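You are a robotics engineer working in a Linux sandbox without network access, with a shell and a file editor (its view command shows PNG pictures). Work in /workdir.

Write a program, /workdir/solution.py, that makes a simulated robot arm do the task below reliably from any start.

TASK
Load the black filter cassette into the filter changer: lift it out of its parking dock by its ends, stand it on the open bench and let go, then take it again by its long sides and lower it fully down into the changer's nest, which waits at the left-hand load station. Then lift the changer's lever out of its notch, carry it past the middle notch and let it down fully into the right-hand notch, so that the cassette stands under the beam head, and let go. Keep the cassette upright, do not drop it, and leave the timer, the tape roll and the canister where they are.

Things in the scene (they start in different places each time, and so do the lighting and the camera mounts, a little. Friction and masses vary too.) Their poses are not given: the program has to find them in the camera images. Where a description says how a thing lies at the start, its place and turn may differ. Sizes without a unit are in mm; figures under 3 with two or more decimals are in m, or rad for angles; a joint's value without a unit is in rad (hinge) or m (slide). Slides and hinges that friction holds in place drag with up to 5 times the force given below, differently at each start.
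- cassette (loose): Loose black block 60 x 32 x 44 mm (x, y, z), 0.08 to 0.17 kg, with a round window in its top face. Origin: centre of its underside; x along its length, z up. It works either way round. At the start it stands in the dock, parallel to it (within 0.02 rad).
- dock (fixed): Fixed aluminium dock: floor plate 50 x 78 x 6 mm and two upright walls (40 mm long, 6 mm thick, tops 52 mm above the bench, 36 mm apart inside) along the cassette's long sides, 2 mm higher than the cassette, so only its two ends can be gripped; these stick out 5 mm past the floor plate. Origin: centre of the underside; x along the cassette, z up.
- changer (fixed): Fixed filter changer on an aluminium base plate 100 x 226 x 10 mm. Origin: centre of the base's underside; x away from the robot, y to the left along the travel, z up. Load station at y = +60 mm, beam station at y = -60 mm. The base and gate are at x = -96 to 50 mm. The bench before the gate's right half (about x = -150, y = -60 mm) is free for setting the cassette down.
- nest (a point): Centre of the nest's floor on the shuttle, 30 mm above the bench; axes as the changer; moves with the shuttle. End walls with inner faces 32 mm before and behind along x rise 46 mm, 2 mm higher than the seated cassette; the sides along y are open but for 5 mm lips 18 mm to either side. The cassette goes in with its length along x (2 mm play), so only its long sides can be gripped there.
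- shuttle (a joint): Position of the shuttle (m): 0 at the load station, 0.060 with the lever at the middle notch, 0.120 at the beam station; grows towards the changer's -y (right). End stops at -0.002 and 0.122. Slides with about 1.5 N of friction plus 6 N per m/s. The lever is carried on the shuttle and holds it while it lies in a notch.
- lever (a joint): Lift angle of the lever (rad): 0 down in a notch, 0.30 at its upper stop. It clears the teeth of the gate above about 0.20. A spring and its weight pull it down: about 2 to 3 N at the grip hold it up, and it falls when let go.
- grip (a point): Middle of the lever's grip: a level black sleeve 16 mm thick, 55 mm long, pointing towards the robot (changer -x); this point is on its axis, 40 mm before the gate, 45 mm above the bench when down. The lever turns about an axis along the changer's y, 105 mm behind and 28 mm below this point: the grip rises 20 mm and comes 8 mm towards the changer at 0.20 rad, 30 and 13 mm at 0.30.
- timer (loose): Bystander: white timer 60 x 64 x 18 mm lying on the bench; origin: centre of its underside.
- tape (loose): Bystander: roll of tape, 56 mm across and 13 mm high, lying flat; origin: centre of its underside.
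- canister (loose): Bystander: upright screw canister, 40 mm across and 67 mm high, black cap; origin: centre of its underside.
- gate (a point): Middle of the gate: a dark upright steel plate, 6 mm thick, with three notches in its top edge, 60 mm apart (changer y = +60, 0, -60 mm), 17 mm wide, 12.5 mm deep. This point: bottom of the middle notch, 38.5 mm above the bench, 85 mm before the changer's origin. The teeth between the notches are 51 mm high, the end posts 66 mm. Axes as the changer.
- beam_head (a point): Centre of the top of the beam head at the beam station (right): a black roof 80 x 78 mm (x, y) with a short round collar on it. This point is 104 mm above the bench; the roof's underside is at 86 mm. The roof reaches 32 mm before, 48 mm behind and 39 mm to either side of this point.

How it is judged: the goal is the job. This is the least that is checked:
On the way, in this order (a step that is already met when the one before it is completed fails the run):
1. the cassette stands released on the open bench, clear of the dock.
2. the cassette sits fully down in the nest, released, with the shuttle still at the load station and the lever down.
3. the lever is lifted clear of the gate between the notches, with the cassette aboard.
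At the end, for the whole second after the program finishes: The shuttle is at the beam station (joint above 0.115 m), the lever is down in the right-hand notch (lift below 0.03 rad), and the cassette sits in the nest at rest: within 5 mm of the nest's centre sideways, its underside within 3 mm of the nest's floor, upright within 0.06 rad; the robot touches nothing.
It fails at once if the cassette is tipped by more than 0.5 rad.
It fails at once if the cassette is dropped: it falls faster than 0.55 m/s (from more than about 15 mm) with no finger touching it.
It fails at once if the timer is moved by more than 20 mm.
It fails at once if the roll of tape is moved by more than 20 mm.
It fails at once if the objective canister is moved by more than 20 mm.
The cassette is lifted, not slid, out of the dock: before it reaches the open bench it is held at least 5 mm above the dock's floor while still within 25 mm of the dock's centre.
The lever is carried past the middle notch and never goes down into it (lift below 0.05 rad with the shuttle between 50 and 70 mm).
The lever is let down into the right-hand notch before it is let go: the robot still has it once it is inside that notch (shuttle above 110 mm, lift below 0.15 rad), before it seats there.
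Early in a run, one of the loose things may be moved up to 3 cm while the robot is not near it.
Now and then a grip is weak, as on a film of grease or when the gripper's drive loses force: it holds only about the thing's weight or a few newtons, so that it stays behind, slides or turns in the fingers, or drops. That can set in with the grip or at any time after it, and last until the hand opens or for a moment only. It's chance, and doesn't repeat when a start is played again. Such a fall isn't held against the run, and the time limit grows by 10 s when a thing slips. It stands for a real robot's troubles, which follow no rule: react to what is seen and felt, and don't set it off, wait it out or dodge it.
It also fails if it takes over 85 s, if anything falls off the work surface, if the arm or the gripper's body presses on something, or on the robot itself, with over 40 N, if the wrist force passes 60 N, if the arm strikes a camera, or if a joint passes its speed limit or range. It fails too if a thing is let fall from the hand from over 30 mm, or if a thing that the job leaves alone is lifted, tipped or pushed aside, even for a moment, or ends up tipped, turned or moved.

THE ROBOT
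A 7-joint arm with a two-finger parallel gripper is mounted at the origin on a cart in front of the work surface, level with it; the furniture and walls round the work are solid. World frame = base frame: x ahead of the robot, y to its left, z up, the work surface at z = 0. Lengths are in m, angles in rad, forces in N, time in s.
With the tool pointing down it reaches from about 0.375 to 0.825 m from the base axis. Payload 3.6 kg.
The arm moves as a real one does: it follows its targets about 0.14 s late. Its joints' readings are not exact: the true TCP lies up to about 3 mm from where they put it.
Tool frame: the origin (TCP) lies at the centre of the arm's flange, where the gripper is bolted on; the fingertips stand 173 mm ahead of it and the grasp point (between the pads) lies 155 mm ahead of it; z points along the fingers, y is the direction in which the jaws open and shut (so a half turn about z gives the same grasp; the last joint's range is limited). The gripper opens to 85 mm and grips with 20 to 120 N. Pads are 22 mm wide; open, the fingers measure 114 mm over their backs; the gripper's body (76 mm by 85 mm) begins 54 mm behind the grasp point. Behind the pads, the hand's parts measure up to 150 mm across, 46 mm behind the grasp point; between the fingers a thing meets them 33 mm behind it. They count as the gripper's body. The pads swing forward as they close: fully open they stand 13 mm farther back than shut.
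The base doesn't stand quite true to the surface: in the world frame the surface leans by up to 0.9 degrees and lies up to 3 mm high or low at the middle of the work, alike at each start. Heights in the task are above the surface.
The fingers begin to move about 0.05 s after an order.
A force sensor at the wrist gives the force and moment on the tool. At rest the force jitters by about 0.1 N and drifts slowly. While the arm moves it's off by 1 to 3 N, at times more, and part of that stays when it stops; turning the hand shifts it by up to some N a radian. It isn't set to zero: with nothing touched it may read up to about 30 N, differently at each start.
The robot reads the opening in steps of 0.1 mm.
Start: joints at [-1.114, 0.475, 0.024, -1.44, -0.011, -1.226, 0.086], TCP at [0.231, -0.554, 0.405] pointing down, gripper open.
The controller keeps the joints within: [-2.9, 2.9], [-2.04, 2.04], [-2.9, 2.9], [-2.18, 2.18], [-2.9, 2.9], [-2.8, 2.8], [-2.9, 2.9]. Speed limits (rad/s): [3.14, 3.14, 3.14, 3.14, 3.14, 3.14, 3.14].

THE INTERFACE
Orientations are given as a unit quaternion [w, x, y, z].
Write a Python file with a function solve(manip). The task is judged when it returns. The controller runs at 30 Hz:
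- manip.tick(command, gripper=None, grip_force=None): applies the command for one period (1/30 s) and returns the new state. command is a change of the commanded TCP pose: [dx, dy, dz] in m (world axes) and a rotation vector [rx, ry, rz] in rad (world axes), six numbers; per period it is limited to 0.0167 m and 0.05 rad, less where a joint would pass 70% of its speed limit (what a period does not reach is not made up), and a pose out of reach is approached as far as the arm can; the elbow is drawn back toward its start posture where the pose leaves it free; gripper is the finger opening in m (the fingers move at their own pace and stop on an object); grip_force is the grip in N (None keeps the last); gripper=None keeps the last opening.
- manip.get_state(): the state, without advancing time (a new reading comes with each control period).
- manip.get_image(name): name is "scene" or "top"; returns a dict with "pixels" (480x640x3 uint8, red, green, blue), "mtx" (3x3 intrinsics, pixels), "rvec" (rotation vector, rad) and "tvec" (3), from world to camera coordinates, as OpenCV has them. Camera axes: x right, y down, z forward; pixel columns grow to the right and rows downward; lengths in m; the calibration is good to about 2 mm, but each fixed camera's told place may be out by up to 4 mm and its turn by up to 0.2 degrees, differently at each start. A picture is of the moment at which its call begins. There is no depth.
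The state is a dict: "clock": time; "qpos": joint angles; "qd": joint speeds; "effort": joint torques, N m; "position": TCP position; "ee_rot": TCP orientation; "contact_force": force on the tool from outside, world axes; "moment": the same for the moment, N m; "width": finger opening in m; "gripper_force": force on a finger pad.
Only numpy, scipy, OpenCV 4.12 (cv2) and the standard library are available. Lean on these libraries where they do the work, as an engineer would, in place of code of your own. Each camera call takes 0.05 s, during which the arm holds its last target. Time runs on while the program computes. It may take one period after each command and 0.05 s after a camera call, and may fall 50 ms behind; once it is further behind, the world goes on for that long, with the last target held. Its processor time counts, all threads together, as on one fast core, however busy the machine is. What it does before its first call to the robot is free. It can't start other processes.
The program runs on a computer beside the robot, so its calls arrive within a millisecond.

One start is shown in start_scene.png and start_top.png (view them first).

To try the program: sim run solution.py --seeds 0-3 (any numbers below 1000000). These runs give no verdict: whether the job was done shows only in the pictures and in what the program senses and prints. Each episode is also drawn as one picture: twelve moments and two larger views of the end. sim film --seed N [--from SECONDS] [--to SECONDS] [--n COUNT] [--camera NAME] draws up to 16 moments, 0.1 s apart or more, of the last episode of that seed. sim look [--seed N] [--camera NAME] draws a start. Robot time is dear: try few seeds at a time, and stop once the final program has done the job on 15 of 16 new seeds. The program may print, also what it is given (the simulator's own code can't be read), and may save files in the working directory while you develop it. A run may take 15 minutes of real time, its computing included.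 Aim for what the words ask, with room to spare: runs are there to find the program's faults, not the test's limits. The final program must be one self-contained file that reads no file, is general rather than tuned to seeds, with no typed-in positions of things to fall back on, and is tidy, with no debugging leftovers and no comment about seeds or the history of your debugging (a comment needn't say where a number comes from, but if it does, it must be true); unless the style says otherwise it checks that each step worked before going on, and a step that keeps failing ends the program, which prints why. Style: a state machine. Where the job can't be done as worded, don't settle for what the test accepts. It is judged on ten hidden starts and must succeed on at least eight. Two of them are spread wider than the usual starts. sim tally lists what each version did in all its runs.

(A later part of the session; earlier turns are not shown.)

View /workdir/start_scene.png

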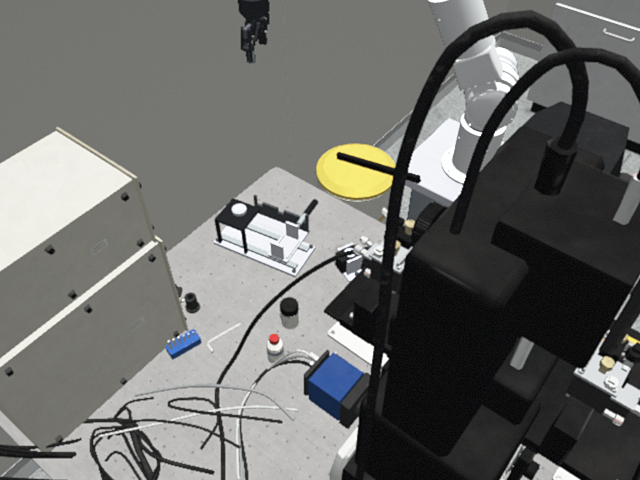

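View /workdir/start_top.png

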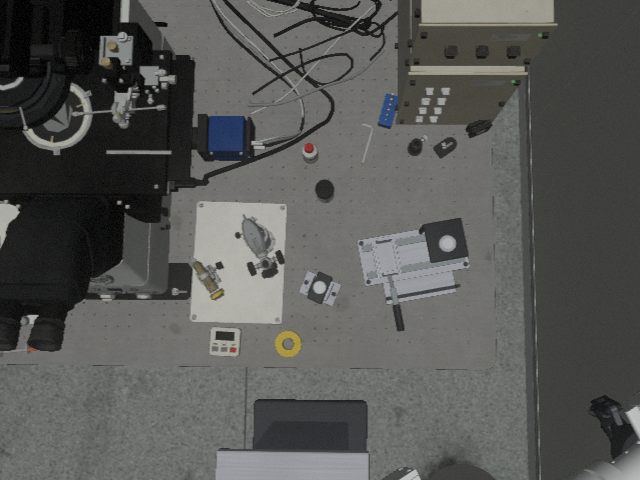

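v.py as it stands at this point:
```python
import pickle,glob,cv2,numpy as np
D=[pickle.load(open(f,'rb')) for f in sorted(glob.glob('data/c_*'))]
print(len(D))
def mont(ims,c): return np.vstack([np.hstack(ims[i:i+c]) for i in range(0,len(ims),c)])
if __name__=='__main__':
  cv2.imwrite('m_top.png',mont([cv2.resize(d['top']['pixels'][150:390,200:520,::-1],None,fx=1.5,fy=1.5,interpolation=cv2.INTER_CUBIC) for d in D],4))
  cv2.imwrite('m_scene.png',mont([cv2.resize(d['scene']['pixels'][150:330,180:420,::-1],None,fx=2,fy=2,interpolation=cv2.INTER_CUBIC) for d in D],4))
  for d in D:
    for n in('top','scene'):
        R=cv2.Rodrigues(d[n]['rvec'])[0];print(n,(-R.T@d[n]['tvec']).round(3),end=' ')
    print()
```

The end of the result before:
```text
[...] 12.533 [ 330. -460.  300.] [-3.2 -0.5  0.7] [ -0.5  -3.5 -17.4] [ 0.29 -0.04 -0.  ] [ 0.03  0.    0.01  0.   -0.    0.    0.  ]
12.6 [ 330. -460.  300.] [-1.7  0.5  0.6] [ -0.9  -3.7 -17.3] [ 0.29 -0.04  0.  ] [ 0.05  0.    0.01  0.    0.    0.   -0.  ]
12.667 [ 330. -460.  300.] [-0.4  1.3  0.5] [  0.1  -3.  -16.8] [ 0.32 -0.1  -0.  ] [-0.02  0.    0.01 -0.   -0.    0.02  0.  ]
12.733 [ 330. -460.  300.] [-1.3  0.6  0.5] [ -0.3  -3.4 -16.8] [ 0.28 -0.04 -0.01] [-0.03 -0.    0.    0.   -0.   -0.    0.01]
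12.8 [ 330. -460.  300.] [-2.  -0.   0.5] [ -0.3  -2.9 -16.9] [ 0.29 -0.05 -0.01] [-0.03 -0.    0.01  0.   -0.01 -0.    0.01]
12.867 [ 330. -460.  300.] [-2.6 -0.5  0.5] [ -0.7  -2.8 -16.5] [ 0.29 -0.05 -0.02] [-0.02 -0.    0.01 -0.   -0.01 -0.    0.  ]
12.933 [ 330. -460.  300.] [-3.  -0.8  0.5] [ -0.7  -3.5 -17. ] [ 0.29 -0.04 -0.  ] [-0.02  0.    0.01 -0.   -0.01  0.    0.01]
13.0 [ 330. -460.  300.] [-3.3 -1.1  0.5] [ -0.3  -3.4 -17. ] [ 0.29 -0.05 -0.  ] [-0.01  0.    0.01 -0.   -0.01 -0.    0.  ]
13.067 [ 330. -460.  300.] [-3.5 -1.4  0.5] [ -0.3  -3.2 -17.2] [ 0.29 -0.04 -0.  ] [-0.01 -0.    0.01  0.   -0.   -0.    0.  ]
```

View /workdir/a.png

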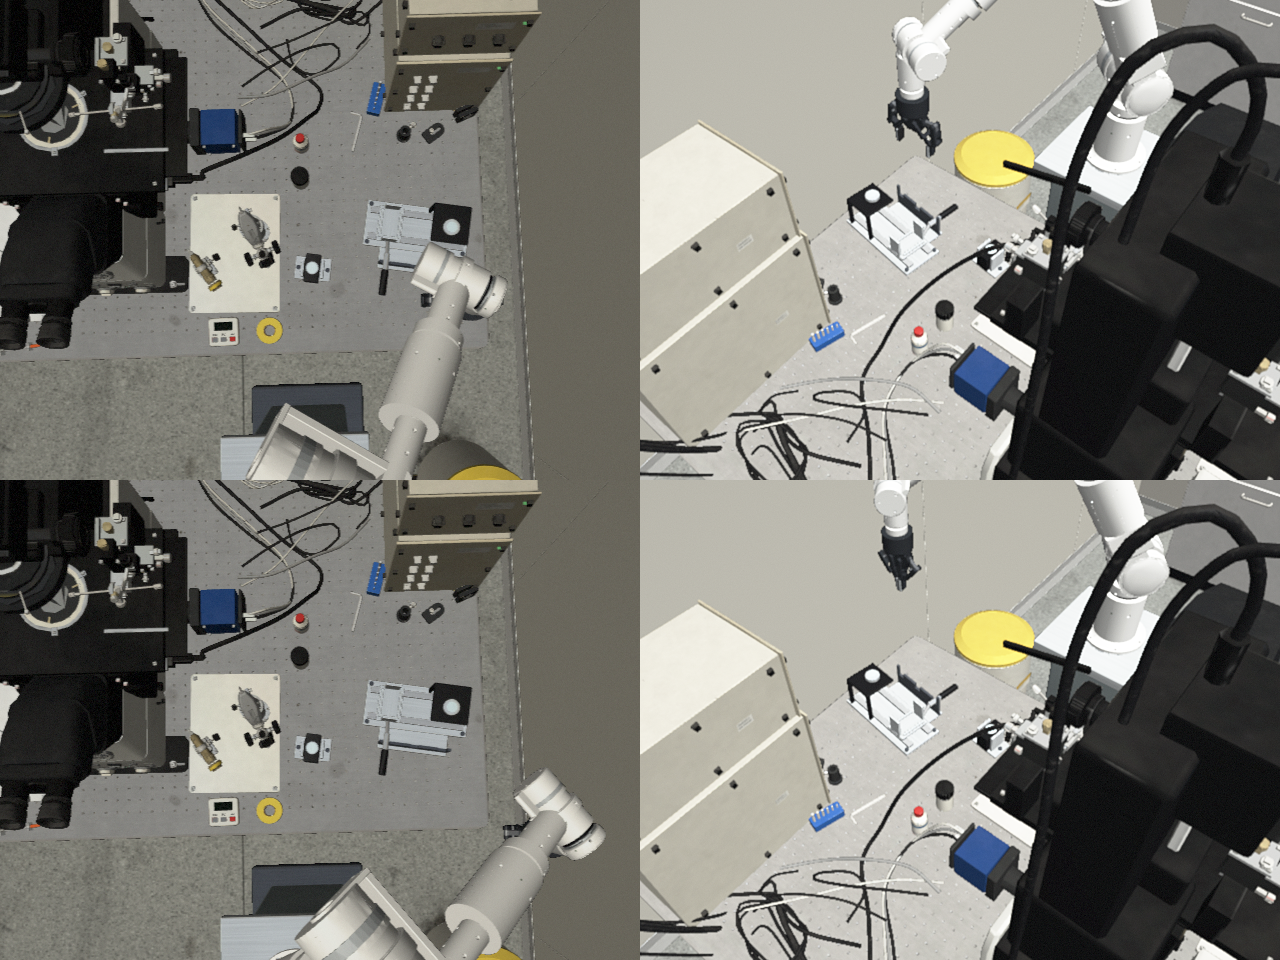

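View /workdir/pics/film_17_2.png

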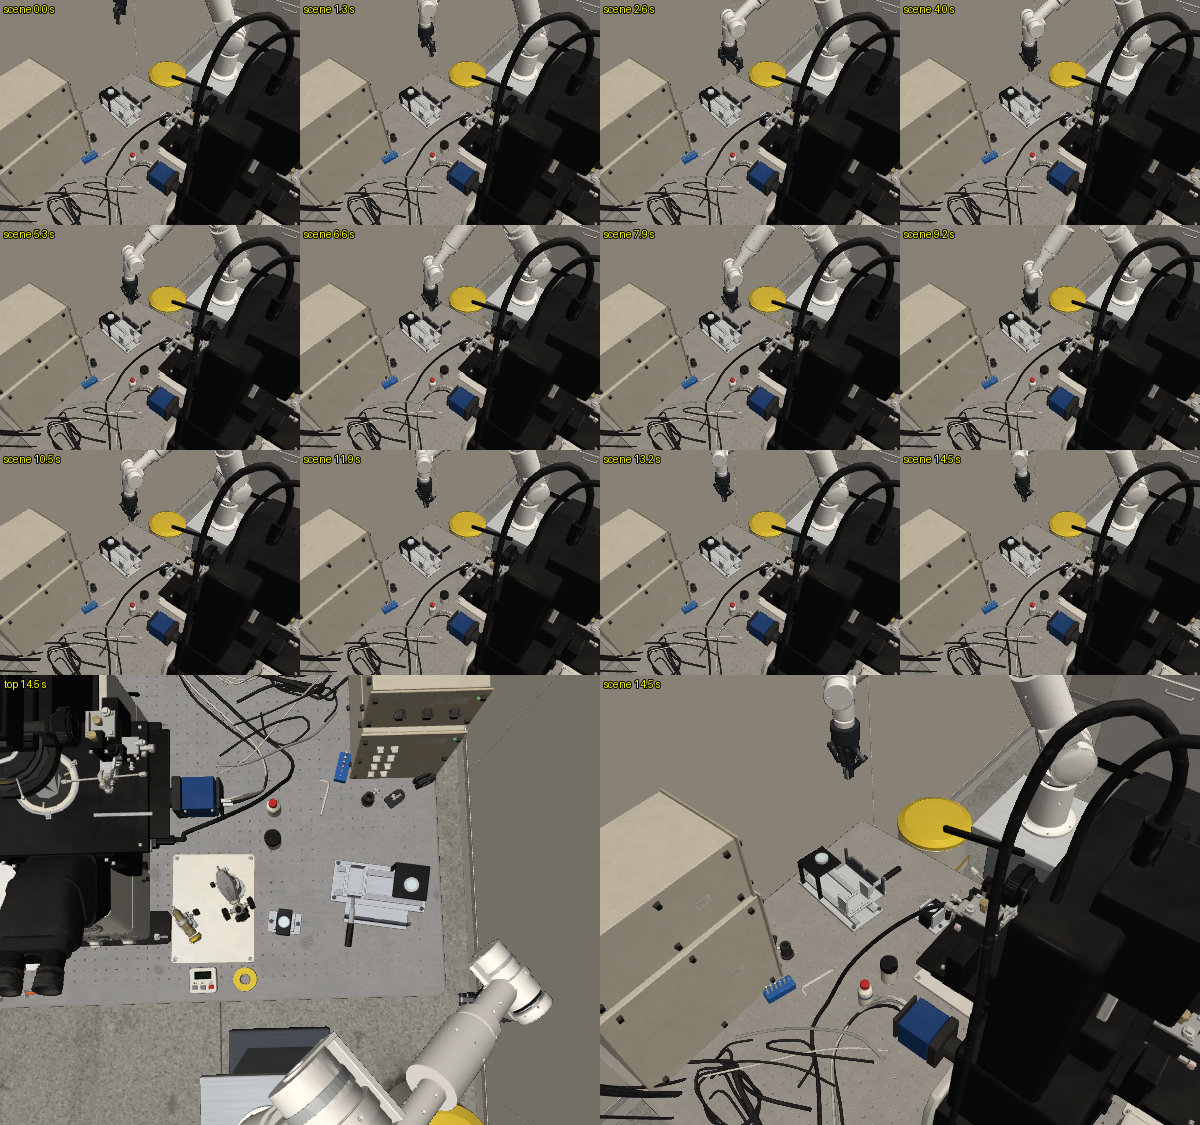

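```bash
cd /workdir; cat > solution.py <<'E'
"""Load the filter cassette into the changer and shift it under the beam head.

The top camera finds things by fitting rendered models to its picture. Its offset from
the hand is larger than the nest's play, so it is measured during the job: on the bench
the jaws centre the cassette along both of its axes, and the camera then sees it at a
place that the arm knows. Heights are found by touch. After any setback the robot lets
go safely, looks again and goes on from what it sees.
"""
from collections import Counter, deque, namedtuple

import cv2
import numpy as np
from scipy.ndimage import maximum_filter
from scipy.optimize import least_squares
from scipy.spatial.transform import Rotation

MM = 1e-3
RATE = 30
MAX_SETBACKS = 3                    # allowed in any one state

# Hand
GRASP_OFFSET = 155 * MM             # from the TCP to the grasp point
TIP_OFFSET = 18 * MM                # from the grasp point to the fingertips
WRIST_RANGE = 2.3                   # hand yaw allowed either side of the arm's azimuth
GRIP_FORCE, LIGHT_FORCE = 50.0, 20.0
TOUCH_FORCE, BUMP_FORCE = 5.0, 20.0
FAST, CARRY, APPROACH, FEEL, TOUCH = 0.35, 0.25, 0.07, 0.03, 0.01      # m/s
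ACCELERATION, TURN_RATE = 1.3, 1.3

# Ways to hold something: hand yaw relative to it, its width, and the opening to approach it
Grip = namedtuple("Grip", "name yaw width opening")
BY_ENDS = Grip("cassette by its ends", np.pi / 2, 60 * MM, 84 * MM)
BY_SIDES = Grip("cassette by its sides", 0.0, 32 * MM, 60 * MM)
BY_SLEEVE = Grip("lever", 0.0, 16 * MM, 40 * MM)

# Heights above the bench, and places in the changer's frame
CASSETTE_HEIGHT = 44 * MM
GRIP_HEIGHT = 30 * MM               # above the cassette's underside and its centre of mass
TRAVEL_HEIGHT = 140 * MM
CARRY_MARGIN = 25 * MM              # clears obstacles even if the cassette slid in the pads
BENCH_SPOT = np.array([-162, -54, 0]) * MM
NEST = np.array([0, 60, 30]) * MM
NEST_WALL_HEIGHT = 46 * MM
COLLAR = np.array([0, -60, 104]) * MM
LEVER_PIVOT = np.array([-20, 60, 17]) * MM
LEVER_GRIP = np.array([-128, 60, 42]) * MM
LEVER_ARM = np.linalg.norm(LEVER_GRIP - LEVER_PIVOT)
LIFT_TEETH, LIFT_STOP = 0.20, 0.30
MIDDLE_NOTCH, BEAM_STATION = 60 * MM, 120 * MM


class Setback(Exception):
    """A step did not work, but can be tried again."""


class Abort(Exception):
    """The job cannot go on."""


# ---------------------------------------------------------------- geometry and models
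# A pose is (x, y, z, yaw). A model is a list of convex parts, each (points, material).

BENCH, ALU, SHADED, POLISHED, STEEL, BLACK, GLASS = range(7)
TYPICAL_GREY = np.array([125.0, 175.0, 75.0, 150.0, 65.0, 40.0, 205.0])


def turn(axis, angle):
    return Rotation.from_euler(axis, angle).as_matrix()


def to_world(pose, points):
    return np.asarray(points) @ turn("z", pose[3]).T + pose[:3]


def to_local(pose, points):
    return (np.asarray(points) - pose[:3]) @ turn("z", pose[3])


def posed(model, pose):
    rotation = turn("z", pose[3])
    return [(points @ rotation.T + pose[:3], material) for points, material in model]


def on_lever(points, shuttle, lift):
    """Where points of the lever, given at rest in the left notch, go in the changer's frame."""
    return (points - LEVER_PIVOT) @ turn("y", lift).T + LEVER_PIVOT - [0, shuttle, 0]


def footprint(pose, half_x, half_y):
    return to_world(pose, [(i * half_x, j * half_y, 0) for i in (-1, 1) for j in (-1, 1)])


def highest_under(model, area):
    """Height of the tallest part that overlaps the convex hull of area, seen from above."""
    def outline(points):
        return cv2.convexHull((points[:, :2] / MM).astype(np.float32))
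    hull = outline(area)
    return max((points[:, 2].max() for points, _ in model
                if cv2.intersectConvexConvex(hull, outline(points))[0] > 0), default=-np.inf)


def prism(outline, z0, z1, material):
    """An upright prism, in mm. The sides of bright metal look dark from above."""
    top, bottom = (np.c_[outline, np.full(len(outline), z)] * MM for z in (z1, z0))
    side = SHADED if material in (ALU, POLISHED) else material
    return [(np.vstack([top, bottom]), side), (top, material)]


def circle(a, b, radius):
    angles = np.linspace(0, 2 * np.pi, 20, endpoint=False)
    return np.c_[a + radius * np.cos(angles), b + radius * np.sin(angles)]


def box(x0, x1, y0, y1, z0, z1, material):
    return prism([(x0, y0), (x1, y0), (x1, y1), (x0, y1)], z0, z1, material)


def disc(x, y, radius, z0, z1, material):
    return prism(circle(x, y, radius), z0, z1, material)


def rod(x0, x1, y, z, radius, material):
    return [(np.array([(x, *yz) for x in (x0, x1) for yz in circle(y, z, radius)]) * MM, material)]


CASSETTE = box(-30, 30, -16, 16, 0, 44, BLACK) + disc(0, 0, 13.4, 44, 44.5, GLASS)
DOCK = (box(-25, 25, -39, 39, 0, 6, ALU)
        + disc(0, 32, 4.7, 6, 9, STEEL) + disc(0, -32, 4.7, 6, 9, STEEL)
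        + box(-20, 20, 18, 24, 6, 52, ALU) + box(-20, 20, -24, -18, 6, 52, ALU))
DOCKED_CASSETTE = posed(CASSETTE, np.array([0, 0, 6 * MM, 0]))
FRAME = (box(-50, 50, -113, 113, 0, 10, ALU) + box(-96, -50, -75, 75, 0, 6, ALU)
         + [part for x in (-42, 42) for y in (-105, 105) for part in disc(x, y, 4.7, 10, 13, STEEL)]
         + box(22, 36, -105, 105, 10, 19, POLISHED) + box(-36, -22, -105, 105, 10, 19, POLISHED)
         + box(-88, -82, -75, 75, 6, 51, STEEL)
         + box(-88, -82, -75, -68.5, 51, 66, STEEL) + box(-88, -82, 68.5, 75, 51, 66, STEEL)
         + box(40, 48, -99, -91, 10, 86, BLACK) + box(40, 48, -29, -21, 10, 86, BLACK)
         + box(-32, 48, -99, -21, 86, 92, BLACK)
         + disc(0, -60, 17, 92, 103.5, POLISHED) + disc(0, -60, 14, 103.5, 104, GLASS))
SHUTTLE = (box(-38, 38, 35, 85, 22, 30, ALU)
           + box(32, 38, 44, 76, 30, 76, ALU) + box(-38, -32, 44, 76, 30, 76, ALU))
LEVER = rod(-101, -38, 60, 45, 5.7, POLISHED) + rod(-155.5, -101, 60, 45, 8, BLACK)
CHANGER = FRAME + SHUTTLE + LEVER


# ---------------------------------------------------------------- vision

class Picture:
    """One picture of the top camera, and the fitting of models to it."""

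    def __init__(self, image):
        self.grey = cv2.cvtColor(image["pixels"], cv2.COLOR_RGB2GRAY).astype(np.float32)
        rotation = cv2.Rodrigues(np.asarray(image["rvec"], float))[0]
        self.projection = image["mtx"] @ np.c_[rotation, image["tvec"]]
        self.eye = -rotation.T @ image["tvec"]

    def project(self, points):
        rays = points @ self.projection[:, :3].T + self.projection[:, 3]
        return rays[:, :2] / rays[:, 2:]

    def unproject(self, pixel, height):
        ray = np.linalg.solve(self.projection[:, :3], [*pixel, 1])
        return self.eye + ray * (height - self.eye[2]) / ray[2]

    def bright_spots(self, height, count=10):
        """The clearest window-sized bright spots within reach, as points at this height."""
        contrast = cv2.GaussianBlur(self.grey, (0, 0), 3.5) - cv2.GaussianBlur(self.grey, (0, 0), 8)
        rows, columns = np.nonzero((contrast == maximum_filter(contrast, 11)) & (contrast > 5))
        order = np.argsort(-contrast[rows, columns])
        points = (self.unproject((columns[i], rows[i]), height) for i in order)
        return [p for p in points if p[0] > 0.25 and np.hypot(p[0], p[1]) < 0.9][:count]

    def paint(self, model, window, zoom):
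        """The material seen at each sub-pixel of the window; higher parts cover lower ones."""
        low, high = window
        materials = np.zeros(((high - low) * zoom)[::-1], np.uint8)
        for points, material in sorted(model, key=lambda part: part[0][:, 2].mean()):
            corners = np.round(((self.project(points) - low + 0.5) * zoom - 0.5) * 16)
            cv2.fillConvexPoly(materials, cv2.convexHull(corners.astype(np.int32)), material, shift=4)
        return materials

    @staticmethod
    def soften(fine, window):
        coarse = cv2.resize(fine, tuple(window[1] - window[0]), interpolation=cv2.INTER_AREA)
        return cv2.GaussianBlur(coarse, (5, 5), 0.55)

    def render(self, model, window, greys, zoom):
        table = np.resize(greys, 256).astype(np.float32)
        return self.soften(cv2.LUT(self.paint(model, window, zoom), table), window)

    def region(self, model):
        """The window round a model, the mask of pixels on or near it, and their grey values."""
        pixels = self.project(np.vstack([points for points, _ in model]))
        size = np.array(self.grey.shape[::-1])
        low = np.clip(pixels.min(0) - 6, 0, size - 2).astype(int)
        high = np.clip(pixels.max(0) + 7, low + 2, size).astype(int)
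        mask = cv2.dilate(self.paint(model, (low, high), 1), np.ones((7, 7), np.uint8)) > 0
        return (low, high), mask, self.grey[low[1]:high[1], low[0]:high[0]][mask]

    def likeness(self, model):
        window, mask, seen = self.region(model)
        if seen.size < 50:
            return -1.0
        return np.corrcoef(self.render(model, window, TYPICAL_GREY, 2)[mask], seen)[0, 1]

    def material_greys(self, model, window, mask, seen):
        """Each material's grey in this lighting; those hardly seen stay near their typical one."""
        materials, count = self.paint(model, window, 4), len(TYPICAL_GREY)
        cover = np.stack([self.soften((materials == m).astype(np.float32), window)[mask]
                          for m in range(count)], axis=1)
        change = np.linalg.lstsq(np.vstack([cover, 0.3 * np.eye(count)]),
                                 np.r_[seen - cover @ TYPICAL_GREY, np.zeros(count)], rcond=None)[0]
        return TYPICAL_GREY + change

    def fit(self, build, guesses, steps, background=()):
        """Refine the best of the guesses for build(values). Values with step 0 stay as they are.

        Returns the values and the correlation of the rendered model with the picture.
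        """
        if not guesses:
            return None, -1.0
        values = np.array(max(guesses, key=lambda guess: self.likeness(build(guess))), float)
        basis = np.diag(steps)[np.nonzero(steps)]
        for _ in range(2):
            window, mask, seen = self.region(build(values))
            greys = self.material_greys([*background, *build(values)], window, mask, seen)

            def residual(u):
                model = [*background, *build(values + u @ basis)]
                return self.render(model, window, greys, 6)[mask] - seen

            def jacobian(u):
                return np.stack([(residual(u + e) - residual(u - e)) / 2 for e in np.eye(len(u))], 1)

            result = least_squares(residual, np.zeros(len(basis)), jacobian, loss="soft_l1",
                                   f_scale=12, max_nfev=8, xtol=1e-2, ftol=1e-3)
            values = values + result.x @ basis
        return values, np.corrcoef(result.fun + seen, seen)[0, 1]


def checked(name, fit, least=0.88):
    values, likeness = fit
    if not likeness > least:
        raise Setback(f"no clear sight of the {name} (likeness {likeness:.2f})")
    return values


def find_changer(picture):
    guesses = [np.r_[spot - turn("z", yaw) @ COLLAR, yaw]
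               for spot in picture.bright_spots(COLLAR[2]) for yaw in np.arange(-0.9, 0.95, 0.1)]
    return checked("changer", picture.fit(lambda pose: posed(CHANGER, pose), guesses,
                                          [MM, MM, 4 * MM, 0.01]))


def window_guesses(picture, changer, underside):
    """Poses of an upright cassette that put its window on a bright spot other than the collar."""
    height = underside + CASSETTE_HEIGHT
    collar = picture.unproject(picture.project(to_world(changer, [COLLAR]))[0], height)
    return [np.r_[spot[:2], underside, yaw] for spot in picture.bright_spots(height)
            if np.linalg.norm(spot - collar) > 25 * MM
            for yaw in np.linspace(-np.pi / 2, np.pi / 2, 16, endpoint=False)]


def find_dock(picture, changer):
    return checked("dock", picture.fit(lambda pose: posed(DOCK + DOCKED_CASSETTE, pose),
                                       window_guesses(picture, changer, changer[2]),
                                       [MM, MM, 0, 0.03], posed(CHANGER, changer)))


def find_cassette(picture, changer, fixtures):
    """The cassette's pose, upright on the bench or on whatever fixture is under it."""
    def fit(guesses):
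        return picture.fit(lambda pose: posed(CASSETTE, pose), guesses, [MM, MM, 0, 0.03], fixtures)

    pose = checked("cassette", fit(window_guesses(picture, changer, changer[2])), least=0.6)
    window = picture.project(pose[None, :3] + [0, 0, CASSETTE_HEIGHT])[0]
    support = max(changer[2], highest_under(fixtures, footprint(pose, 20 * MM, 10 * MM)))
    centre = picture.unproject(window, support + CASSETTE_HEIGHT)
    return checked("upright cassette", fit([np.r_[centre[:2], support, pose[3]]]))


def find_lever(picture, changer):
    """The shuttle's position and the lever's lift."""
    def build(values):
        return posed([(on_lever(points, *values), material) for points, material in LEVER], changer)

    guesses = [(shuttle, lift) for shuttle in np.linspace(0, BEAM_STATION, 31)
               for lift in (0, LIFT_TEETH)]
    return checked("lever", picture.fit(build, guesses, [MM, 0.02], posed(FRAME, changer)), least=0.8)


# ---------------------------------------------------------------- arm

class Arm:
    """Guarded motion. A hand pose is (x, y, z, yaw, tilt), of the grasp point."""

    def __init__(self, manip):
        self.manip = manip
        self.state = manip.get_state()
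        self.forces = deque([self.state["contact_force"]], maxlen=4)
        self.held = None
        self.rebase()
        self.target = np.r_[self.position, self.yaw, 0.0]

    @property
    def rotation(self):
        return Rotation.from_quat(np.roll(self.state["ee_rot"], -1))

    @property
    def position(self):
        return self.state["position"] + self.rotation.apply([0, 0, GRASP_OFFSET])

    @property
    def yaw(self):
        x_axis = self.rotation.apply([1, 0, 0])
        return np.arctan2(x_axis[1], x_axis[0])

    @property
    def force(self):
        return np.mean(self.forces, axis=0)

    def rebase(self):
        """Commands are increments: take the measured pose as the one commanded so far."""
        self.sent_tcp, self.sent_rotation = np.array(self.state["position"]), self.rotation

    def tick(self, pose=None, **gripper):
        if pose is not None:
            self.target = np.array(pose, float)
        rotation = Rotation.from_euler("ZYX", [self.target[3], self.target[4], np.pi])
        tcp = self.target[:3] - rotation.apply([0, 0, GRASP_OFFSET])
        command = np.r_[tcp - self.sent_tcp, (rotation * self.sent_rotation.inv()).as_rotvec()]
        self.state = self.manip.tick(command, **gripper)
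        self.sent_tcp, self.sent_rotation = tcp, rotation
        self.forces.append(self.state["contact_force"])
        if self.held and self.state["width"] < self.held.width - 5 * MM:
            name, self.held = self.held.name, None
            raise Setback(f"lost hold of the {name}")

    def wait(self, seconds):
        for _ in range(round(seconds * RATE)):
            self.tick()

    def halt(self):
        """Take back the distance by which the target runs ahead of the arm."""
        self.tick(np.r_[self.position, self.target[3:]])

    def follow(self, path, seconds):
        """Run smoothly along path(u), u from 0 to 1, and stop at a bump."""
        rest = self.force
        for t in np.linspace(0, 1, int(np.ceil(max(seconds, 0.2) * RATE)) + 1)[1:]:
            self.tick(path(t * t * (3 - 2 * t)))
            if np.linalg.norm(self.state["contact_force"] - rest) > BUMP_FORCE:
                self.halt()
                raise Setback("bumped into something")

    def move(self, point, yaw=None, speed=FAST):
        start = self.target
        change = np.r_[point, start[3] if yaw is None else yaw, 0.0] - start
        distance, angle = np.linalg.norm(change[:3]), np.linalg.norm(change[3:])
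        seconds = max(1.5 * distance / speed, np.sqrt(6 * distance / ACCELERATION),
                      1.5 * angle / TURN_RATE)
        self.follow(lambda u: start + u * change, seconds)

    def move_z(self, z, speed=FAST):
        self.move(np.r_[self.target[:2], z], speed=speed)

    def settle(self, tolerance):
        """In free air: wait until the arm rests on its target, trimming any steady error."""
        recent = deque(maxlen=6)
        for _ in range(2 * RATE):
            self.tick()
            recent.append(self.position)
            if len(recent) == recent.maxlen and np.ptp(recent, axis=0).max() < tolerance / 2:
                if np.linalg.norm(self.position - self.target[:3]) < tolerance:
                    return
                self.rebase()
                recent.clear()

    def lower(self, *legs):
        """Descend by legs of (height, speed). Returns the height of a contact, or None."""
        rest = self.force[2]
        for height, speed in legs:
            while self.target[2] > height:
                self.tick(self.target - [0, 0, min(speed / RATE, self.target[2] - height), 0, 0])
                if self.state["contact_force"][2] - rest > TOUCH_FORCE and self.presses(rest):
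                    return self.position[2]
        return None

    def presses(self, rest):
        """Stop with a light push. A real contact keeps its force; sensor noise does not."""
        self.tick(np.r_[self.target[:2], self.position[2] - 0.7 * MM, self.target[3:]])
        self.wait(0.3)
        return self.force[2] - rest > TOUCH_FORCE / 2

    def nearest_yaw(self, yaw, point):
        """Of the hand yaws that give the same grasp, the nearest that the wrist can reach."""
        azimuth = np.arctan2(point[1], point[0])
        options = [y for y in yaw + np.pi * np.arange(-2, 3) if abs(y - azimuth) < WRIST_RANGE]
        return min(options, key=lambda y: abs(y - self.target[3]))

    def open(self, opening):
        self.held = None
        for _ in range(RATE):
            self.tick(gripper=opening)
            if self.state["width"] > opening - 2 * MM:
                return
        raise Setback("the fingers do not open")

    def close(self, grip, force=GRIP_FORCE):
        widths = deque(maxlen=5)
        for _ in range(round(1.5 * RATE)):
            self.tick(gripper=0.0, grip_force=force)
            widths.append(self.state["width"])
            if self.state["gripper_force"] > force / 2 and np.ptp(widths) < 0.3 * MM:
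                break
        else:
            raise Setback(f"no firm hold of the {grip.name}")
        if abs(widths[-1] - grip.width) > 3 * MM:
            raise Setback(f"the fingers closed to {widths[-1] / MM:.0f} mm on the {grip.name}")
        self.held = grip


# ---------------------------------------------------------------- the job

class Job:
    """The state machine. Each state is a method that returns the next state."""

    def __init__(self, manip):
        self.manip = manip
        self.arm = Arm(manip)
        self.changer = self.dock = self.cassette = None     # poses as the camera sees them
        self.fixtures = []
        self.offset = np.zeros(3)       # camera's coordinates less the arm's
        self.calibrated = False
        self.centred_at = None          # where the jaws left the cassette, until it has been seen
        self.loaded = False
        self.grip = BY_ENDS
        self.hang = GRIP_HEIGHT         # from the grasp point down to the cassette's underside
        self.shuttle = self.lift = 0.0

    def run(self):
        state, setbacks = self.survey, Counter()
        while state:
            name = state.__name__
            self.say(name)
            try:
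                state = state()
            except Setback as setback:
                self.say(f"{name} failed: {setback}")
                setbacks[name] += 1
                if setbacks[name] > MAX_SETBACKS:
                    raise Abort(f"{name} keeps failing: {setback}") from setback
                state = self.survey if name == "survey" else self.recover

    def say(self, text):
        print(f"{self.arm.state['clock']:5.1f} s  {text}")

    # Helpers

    def picture(self):
        return Picture(self.manip.get_image("top"))

    def place(self, point):
        """A point of the changer's frame in the arm's coordinates."""
        return to_world(self.changer, point) - self.offset

    @property
    def bench(self):
        return self.changer[2]

    def travel(self, point, yaw=None):
        """Take the empty hand to above a point, over everything on the bench."""
        height = self.bench + TRAVEL_HEIGHT
        if self.arm.target[2] < height - MM:
            self.arm.move_z(height)
        self.arm.move(np.r_[point[:2], height], yaw)

    def stand_aside(self):
        """Swing the arm to the right of the work, out of the top camera's way."""
        self.travel(turn("z", -0.25) @ self.place(BENCH_SPOT))
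        self.arm.wait(0.15)

    def reach_down(self, height):
        """Lower the open fingers round something, to a grasp at this height."""
        self.arm.move_z(min(self.arm.target[2], height + 42 * MM))
        self.arm.settle(1.5 * MM)
        if self.arm.lower((height, APPROACH)) is not None:
            raise Setback("a finger landed on something")
        self.arm.wait(0.2)

    def has_room(self, grip):
        """Whether the open fingers miss the fixtures where the cassette stands."""
        hand = self.cassette + [0, 0, 0, grip.yaw]
        inner, outer = grip.width / 2 + 2 * MM, grip.opening / 2 + 16 * MM
        fingers = [to_world(hand, [(x, side * y, 0) for x in (-13 * MM, 13 * MM) for y in (inner, outer)])
                   for side in (-1, 1)]
        tips = hand[2] + GRIP_HEIGHT - TIP_OFFSET
        return all(highest_under(self.fixtures, finger) < tips for finger in fingers)

    def carry(self, point, yaw):
        """Lift the cassette and take it to above a point, no higher than the way requires."""
        arm = self.arm
        way = np.vstack([footprint(np.r_[end + self.offset, 0], 38 * MM, 38 * MM)
                         for end in (arm.target[:3], point)])
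        underside = max(self.bench, highest_under(self.fixtures, way)) + CARRY_MARGIN
        arm.move_z(underside + self.hang, CARRY)
        arm.move(np.r_[point[:2], underside + self.hang], arm.nearest_yaw(yaw, point), CARRY)

    def lever_pose(self, shuttle, lift):
        return np.r_[self.place(on_lever(LEVER_GRIP, shuttle, lift)), self.changer[3], lift]

    def move_lever(self, shuttle, lift, speed=APPROACH):
        start = np.array([self.shuttle, self.lift])
        change = [shuttle, lift] - start

        def path(u):
            self.shuttle, self.lift = start + u * change
            return self.lever_pose(self.shuttle, self.lift)

        self.arm.follow(path, 1.5 * np.hypot(change[0], change[1] * LEVER_ARM) / speed)

    def feel_lever(self, limit):
        """Turn the lever slowly towards a lift. Returns whether it met a stop on the way."""
        arm = self.arm
        arm.wait(0.25)
        direction, rest = np.sign(limit - self.lift), arm.force
        while (limit - self.lift) * direction > 0:
            self.lift += direction * TOUCH / LEVER_ARM / RATE
            before = arm.target[:3]
            arm.tick(self.lever_pose(self.shuttle, self.lift))
            heading = (arm.target[:3] - before) / np.linalg.norm(arm.target[:3] - before)
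            if (rest - arm.state["contact_force"]) @ heading > TOUCH_FORCE:
                self.lift -= direction * (arm.target[:3] - arm.position) @ heading / LEVER_ARM
                arm.tick(self.lever_pose(self.shuttle, self.lift))
                return True
        return False

    def confirm_lever_up(self):
        """The upper stop can only be felt if the lever is up and still firmly in the fingers."""
        if not self.feel_lever(LIFT_STOP + 0.07):
            raise Setback("the lever slipped in the fingers")
        self.move_lever(self.shuttle, self.lift - 0.025)

    # States

    def survey(self):
        picture = self.picture()
        self.changer = find_changer(picture)
        self.dock = find_dock(picture, self.changer)
        self.fixtures = posed(CHANGER, self.changer) + posed(DOCK, self.dock)
        return self.look_for_cassette

    def look_for_cassette(self):
        self.stand_aside()
        centred_at, self.centred_at = self.centred_at, None
        self.cassette = find_cassette(self.picture(), self.changer, self.fixtures)
        if centred_at is not None:
            offset = np.r_[(self.cassette[:3] - centred_at)[:2], 0]
            if np.linalg.norm(offset) > 15 * MM:
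                raise Setback("the cassette is not where the fingers left it")
            self.offset, self.calibrated = offset, True

        from_nest = to_local(self.changer, self.cassette[:3]) - NEST
        if np.abs(from_nest).max() < 2.8 * MM:
            self.loaded = True
            return self.look_at_lever
        grips = (BY_SIDES, BY_ENDS) if self.calibrated else (BY_ENDS, BY_SIDES)
        self.grip = next(filter(self.has_room, grips), None)
        if self.grip is None:
            raise Abort("there is no room for the fingers round the cassette")
        return self.take_cassette

    def take_cassette(self):
        arm, underside = self.arm, self.cassette[:3] - self.offset
        arm.tick(gripper=self.grip.opening)
        self.travel(underside, arm.nearest_yaw(self.cassette[3] + self.grip.yaw, underside))
        self.reach_down(underside[2] + GRIP_HEIGHT)
        arm.close(self.grip)
        self.hang = arm.position[2] - underside[2]
        return self.load_nest if self.calibrated and self.grip is BY_SIDES else self.stand_on_bench

    def stand_on_bench(self):
        arm, level = self.arm, self.bench + self.hang
        self.carry(self.place(BENCH_SPOT), self.changer[3] + self.grip.yaw)
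        arm.move_z(level + CARRY_MARGIN + 5 * MM, CARRY)
        arm.settle(1.5 * MM)
        # A weak grip slides without a felt contact, but the last height is below the bench.
        arm.lower((level + 5 * MM, FEEL), (level - 9 * MM, TOUCH))
        self.centred_at = arm.position
        arm.open(self.grip.width + 18 * MM)
        return self.centre_cassette

    def centre_cassette(self):
        """The jaws have centred the cassette along one axis; pinch it along the other."""
        arm, first, self.centred_at = self.arm, self.centred_at, None
        first_axis = arm.rotation.apply([0, 1, 0])
        grip = BY_SIDES if self.grip is BY_ENDS else BY_ENDS
        arm.move_z(self.bench + CASSETTE_HEIGHT + TIP_OFFSET + 12 * MM)
        arm.tick(gripper=grip.opening)
        arm.move(arm.target[:3], arm.nearest_yaw(self.changer[3] + grip.yaw, first))
        self.reach_down(self.bench + GRIP_HEIGHT)
        arm.close(grip, LIGHT_FORCE)
        centre = arm.position + first_axis * ((first - arm.position) @ first_axis)
        arm.open(grip.width + 18 * MM)
        self.centred_at = centre
        return self.look_for_cassette

    def load_nest(self):
        arm, nest = self.arm, self.place(NEST)
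        seat = nest[2] + self.hang
        self.carry(nest, self.changer[3])
        arm.settle(0.5 * MM)
        contact = arm.lower((seat + 8 * MM, FEEL), (seat - 5 * MM, TOUCH))
        if contact is not None and contact > seat + 7 * MM:
            raise Setback(f"the cassette stopped {(contact - seat) / MM:.0f} mm above the nest's floor")
        arm.open(BY_SIDES.width + 16 * MM)
        return self.look_for_cassette

    def look_at_lever(self):
        self.stand_aside()
        self.shuttle, self.lift = find_lever(self.picture(), self.changer)
        if self.shuttle > BEAM_STATION - 4 * MM and self.lift < 0.05:
            self.say("done: the lever is down at the beam station")
            return None
        return self.take_lever

    def take_lever(self):
        arm, pose = self.arm, self.lever_pose(self.shuttle, self.lift)
        arm.tick(gripper=BY_SLEEVE.opening)
        self.travel(pose[:3], pose[3])
        self.reach_down(pose[2])
        start = arm.target
        arm.follow(lambda u: start + u * (pose - start), 3 * abs(self.lift))
        arm.close(BY_SLEEVE)
        return self.lift_lever

    def lift_lever(self):
        self.move_lever(self.shuttle, LIFT_STOP - 0.04)
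        self.confirm_lever_up()
        return self.carry_lever

    def carry_lever(self):
        before_notch = MIDDLE_NOTCH - 22 * MM
        if self.shuttle < before_notch - 10 * MM:
            self.move_lever(before_notch, self.lift)
            self.confirm_lever_up()
        self.move_lever(BEAM_STATION, self.lift, 1.5 * APPROACH)
        self.confirm_lever_up()
        return self.lower_lever

    def lower_lever(self):
        seat = self.lift + 0.025 - LIFT_STOP
        self.move_lever(self.shuttle, seat + 0.04, FEEL)
        self.feel_lever(seat - 0.04)
        self.arm.open(BY_SLEEVE.opening)
        return self.look_at_lever

    def recover(self):
        """Get the hand free without letting anything fall, then look again."""
        arm = self.arm
        self.centred_at = None
        if arm.held in (BY_ENDS, BY_SIDES):
            return self.stand_on_bench
        if arm.held is BY_SLEEVE:
            self.feel_lever(0.0)
        arm.open(min(max(arm.state["width"] + 16 * MM, BY_SLEEVE.opening), BY_ENDS.opening))
        return self.look_at_lever if self.loaded else self.look_for_cassette


def solve(manip):
    cv2.setNumThreads(1)
    try:
        Job(manip).run()
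    except Abort as reason:
        print(f"stopped: {reason}")
E
cat > t3.py <<'E'
from v import *
from solution import *
import time
np.set_printoptions(suppress=True,linewidth=200)
cv2.setNumThreads(1)
of=Picture.fit
def f(s,*a,**k):
    r=of(s,*a,**k);print('%.2f'%r[1],end=' ');return r
Picture.fit=f
for d in D:
    t=time.time();P=Picture(d['top']);c=find_changer(P);k=find_dock(P,c);t1=time.time()
    fx=posed(CHANGER,c)+posed(DOCK,k);q=find_cassette(P,c,fx);t2=time.time();l=find_lever(P,c)
    print(c.round(4),k.round(4),(to_local(k,q[:3])*1e3).round(1),round(q[3]-k[3],3),l.round(4),'%.2f %.2f %.2f'%(t1-t,t2-t1,time.time()-t2))
E
python3 t3.py
```

```text
16
0.98 0.98 0.98 0.98 0.95 [ 0.5868 -0.2896 -0.0131  0.2232] [ 0.5929 -0.0751 -0.0131 -0.524 ] [-0.  -0.5  6. ] -0.0 [ 0.0002 -0.0096] 0.59 0.12 0.04
0.97 0.97 0.98 0.98 0.92 [ 0.6369 -0.2508 -0.0049  0.0609] [ 0.5163 -0.1177 -0.0049 -0.7678] [ 0.2 -0.3  6. ] 0.005 [0.0002 0.0029] 0.57 0.13 0.03
0.98 0.97 0.98 0.98 0.93 [ 0.5899 -0.2776 -0.0027 -0.164 ] [ 0.5085 -0.047  -0.0027 -0.1386] [-0.2  0.   6. ] -0.017 [-0.  0.] 0.56 0.12 0.03
0.98 0.97 0.98 0.98 0.94 [ 0.6078 -0.2634 -0.0056 -0.1986] [ 0.4739 -0.0658 -0.0056  0.222 ] [-0.   0.1  6. ] -0.009 [0.0002 0.0016] 0.57 0.15 0.03
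0.97 0.96 0.98 0.98 0.92 [ 0.6037 -0.2589 -0.0064 -0.0764] [ 0.4632 -0.0711 -0.0064 -0.4946] [-0.4  0.1  6. ] -0.009 [0.     0.0028] 0.56 0.14 0.03
0.98 0.98 0.99 0.98 0.94 [ 0.599  -0.2476 -0.0083 -0.1701] [ 0.5246 -0.0828 -0.0083 -0.7491] [ 0.3 -0.3  6. ] 0.001 [0.     0.0045] 0.56 0.12 0.03
0.97 0.97 0.98 0.98 0.94 [ 0.5746 -0.2829 -0.004  -0.101 ] [ 0.4836 -0.067  -0.004  -0.2119] [ 0.2 -0.   6. ] -0.008 [-0.0005  0.0074] 0.53 0.12 0.03
0.97 0.97 0.98 0.98 0.92 [ 0.6315 -0.273  -0.0055 -0.0315] [ 0.4858 -0.0959 -0.0055 -0.0384] [ 0.  -0.3  6. ] 0.008 [0. 0.] 0.55 0.12 0.03
0.97 0.95 0.98 0.98 0.92 [ 0.6607 -0.2141 -0.002   0.1463] [ 0.4134 -0.0941 -0.002   0.018 ] [-0.3 -0.1  6. ] -0.002 [0.0004 0.0027] 0.55 0.12 0.03
0.98 0.97 0.99 0.99 0.93 [ 0.575  -0.2817 -0.0067 -0.1903] [ 0.4577 -0.1185 -0.0067 -0.8676] [ 0.2 -0.1  6. ] 0.003 [0. 0.] 0.51 0.13 0.03
0.98 0.96 0.97 0.97 0.94 [ 0.5994 -0.2884 -0.0038  0.1499] [ 0.4525 -0.1744 -0.0038 -0.6198] [-0.6  0.   6. ] -0.004 [-0.0007  0.0044] 0.58 0.13 0.03
0.98 0.98 0.98 0.98 0.93 [ 0.6574 -0.2458 -0.0054 -0.1386] [ 0.4387 -0.1766 -0.0054 -0.4744] [-0.1  0.4  6. ] -0.016 [-0.0001  0.0053] 0.56 0.15 0.03
0.97 0.97 0.98 0.98 0.92 [ 0.641  -0.2429 -0.0027 -0.126 ] [ 0.4306 -0.1829 -0.0027 -0.3111] [0.4 0.3 6. ] 0.002 [-0.0006  0.0108] 0.54 0.12 0.04
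0.97 0.97 0.98 0.98 0.93 [ 0.6119 -0.2517 -0.0072  0.1864] [ 0.463  -0.1311 -0.0072  0.0632] [-0.1  0.   6. ] -0.011 [-0.0002  0.0023] 0.54 0.12 0.03
0.97 0.97 0.98 0.98 0.93 [ 0.641  -0.2755 -0.0032 -0.0859] [ 0.5713 -0.0954 -0.0032 -0.4958] [0.4 0.2 6. ] 0.005 [0. 0.] 0.53 0.13 0.03
0.96 0.97 0.98 0.98 0.90 [ 0.5911 -0.2878 -0.0027 -0.1813] [ 0.4426 -0.0505 -0.0027 -0.5607] [-0.1  0.2  6. ] 0.004 [0.0002 0.0104] 0.57 0.13 0.03
```

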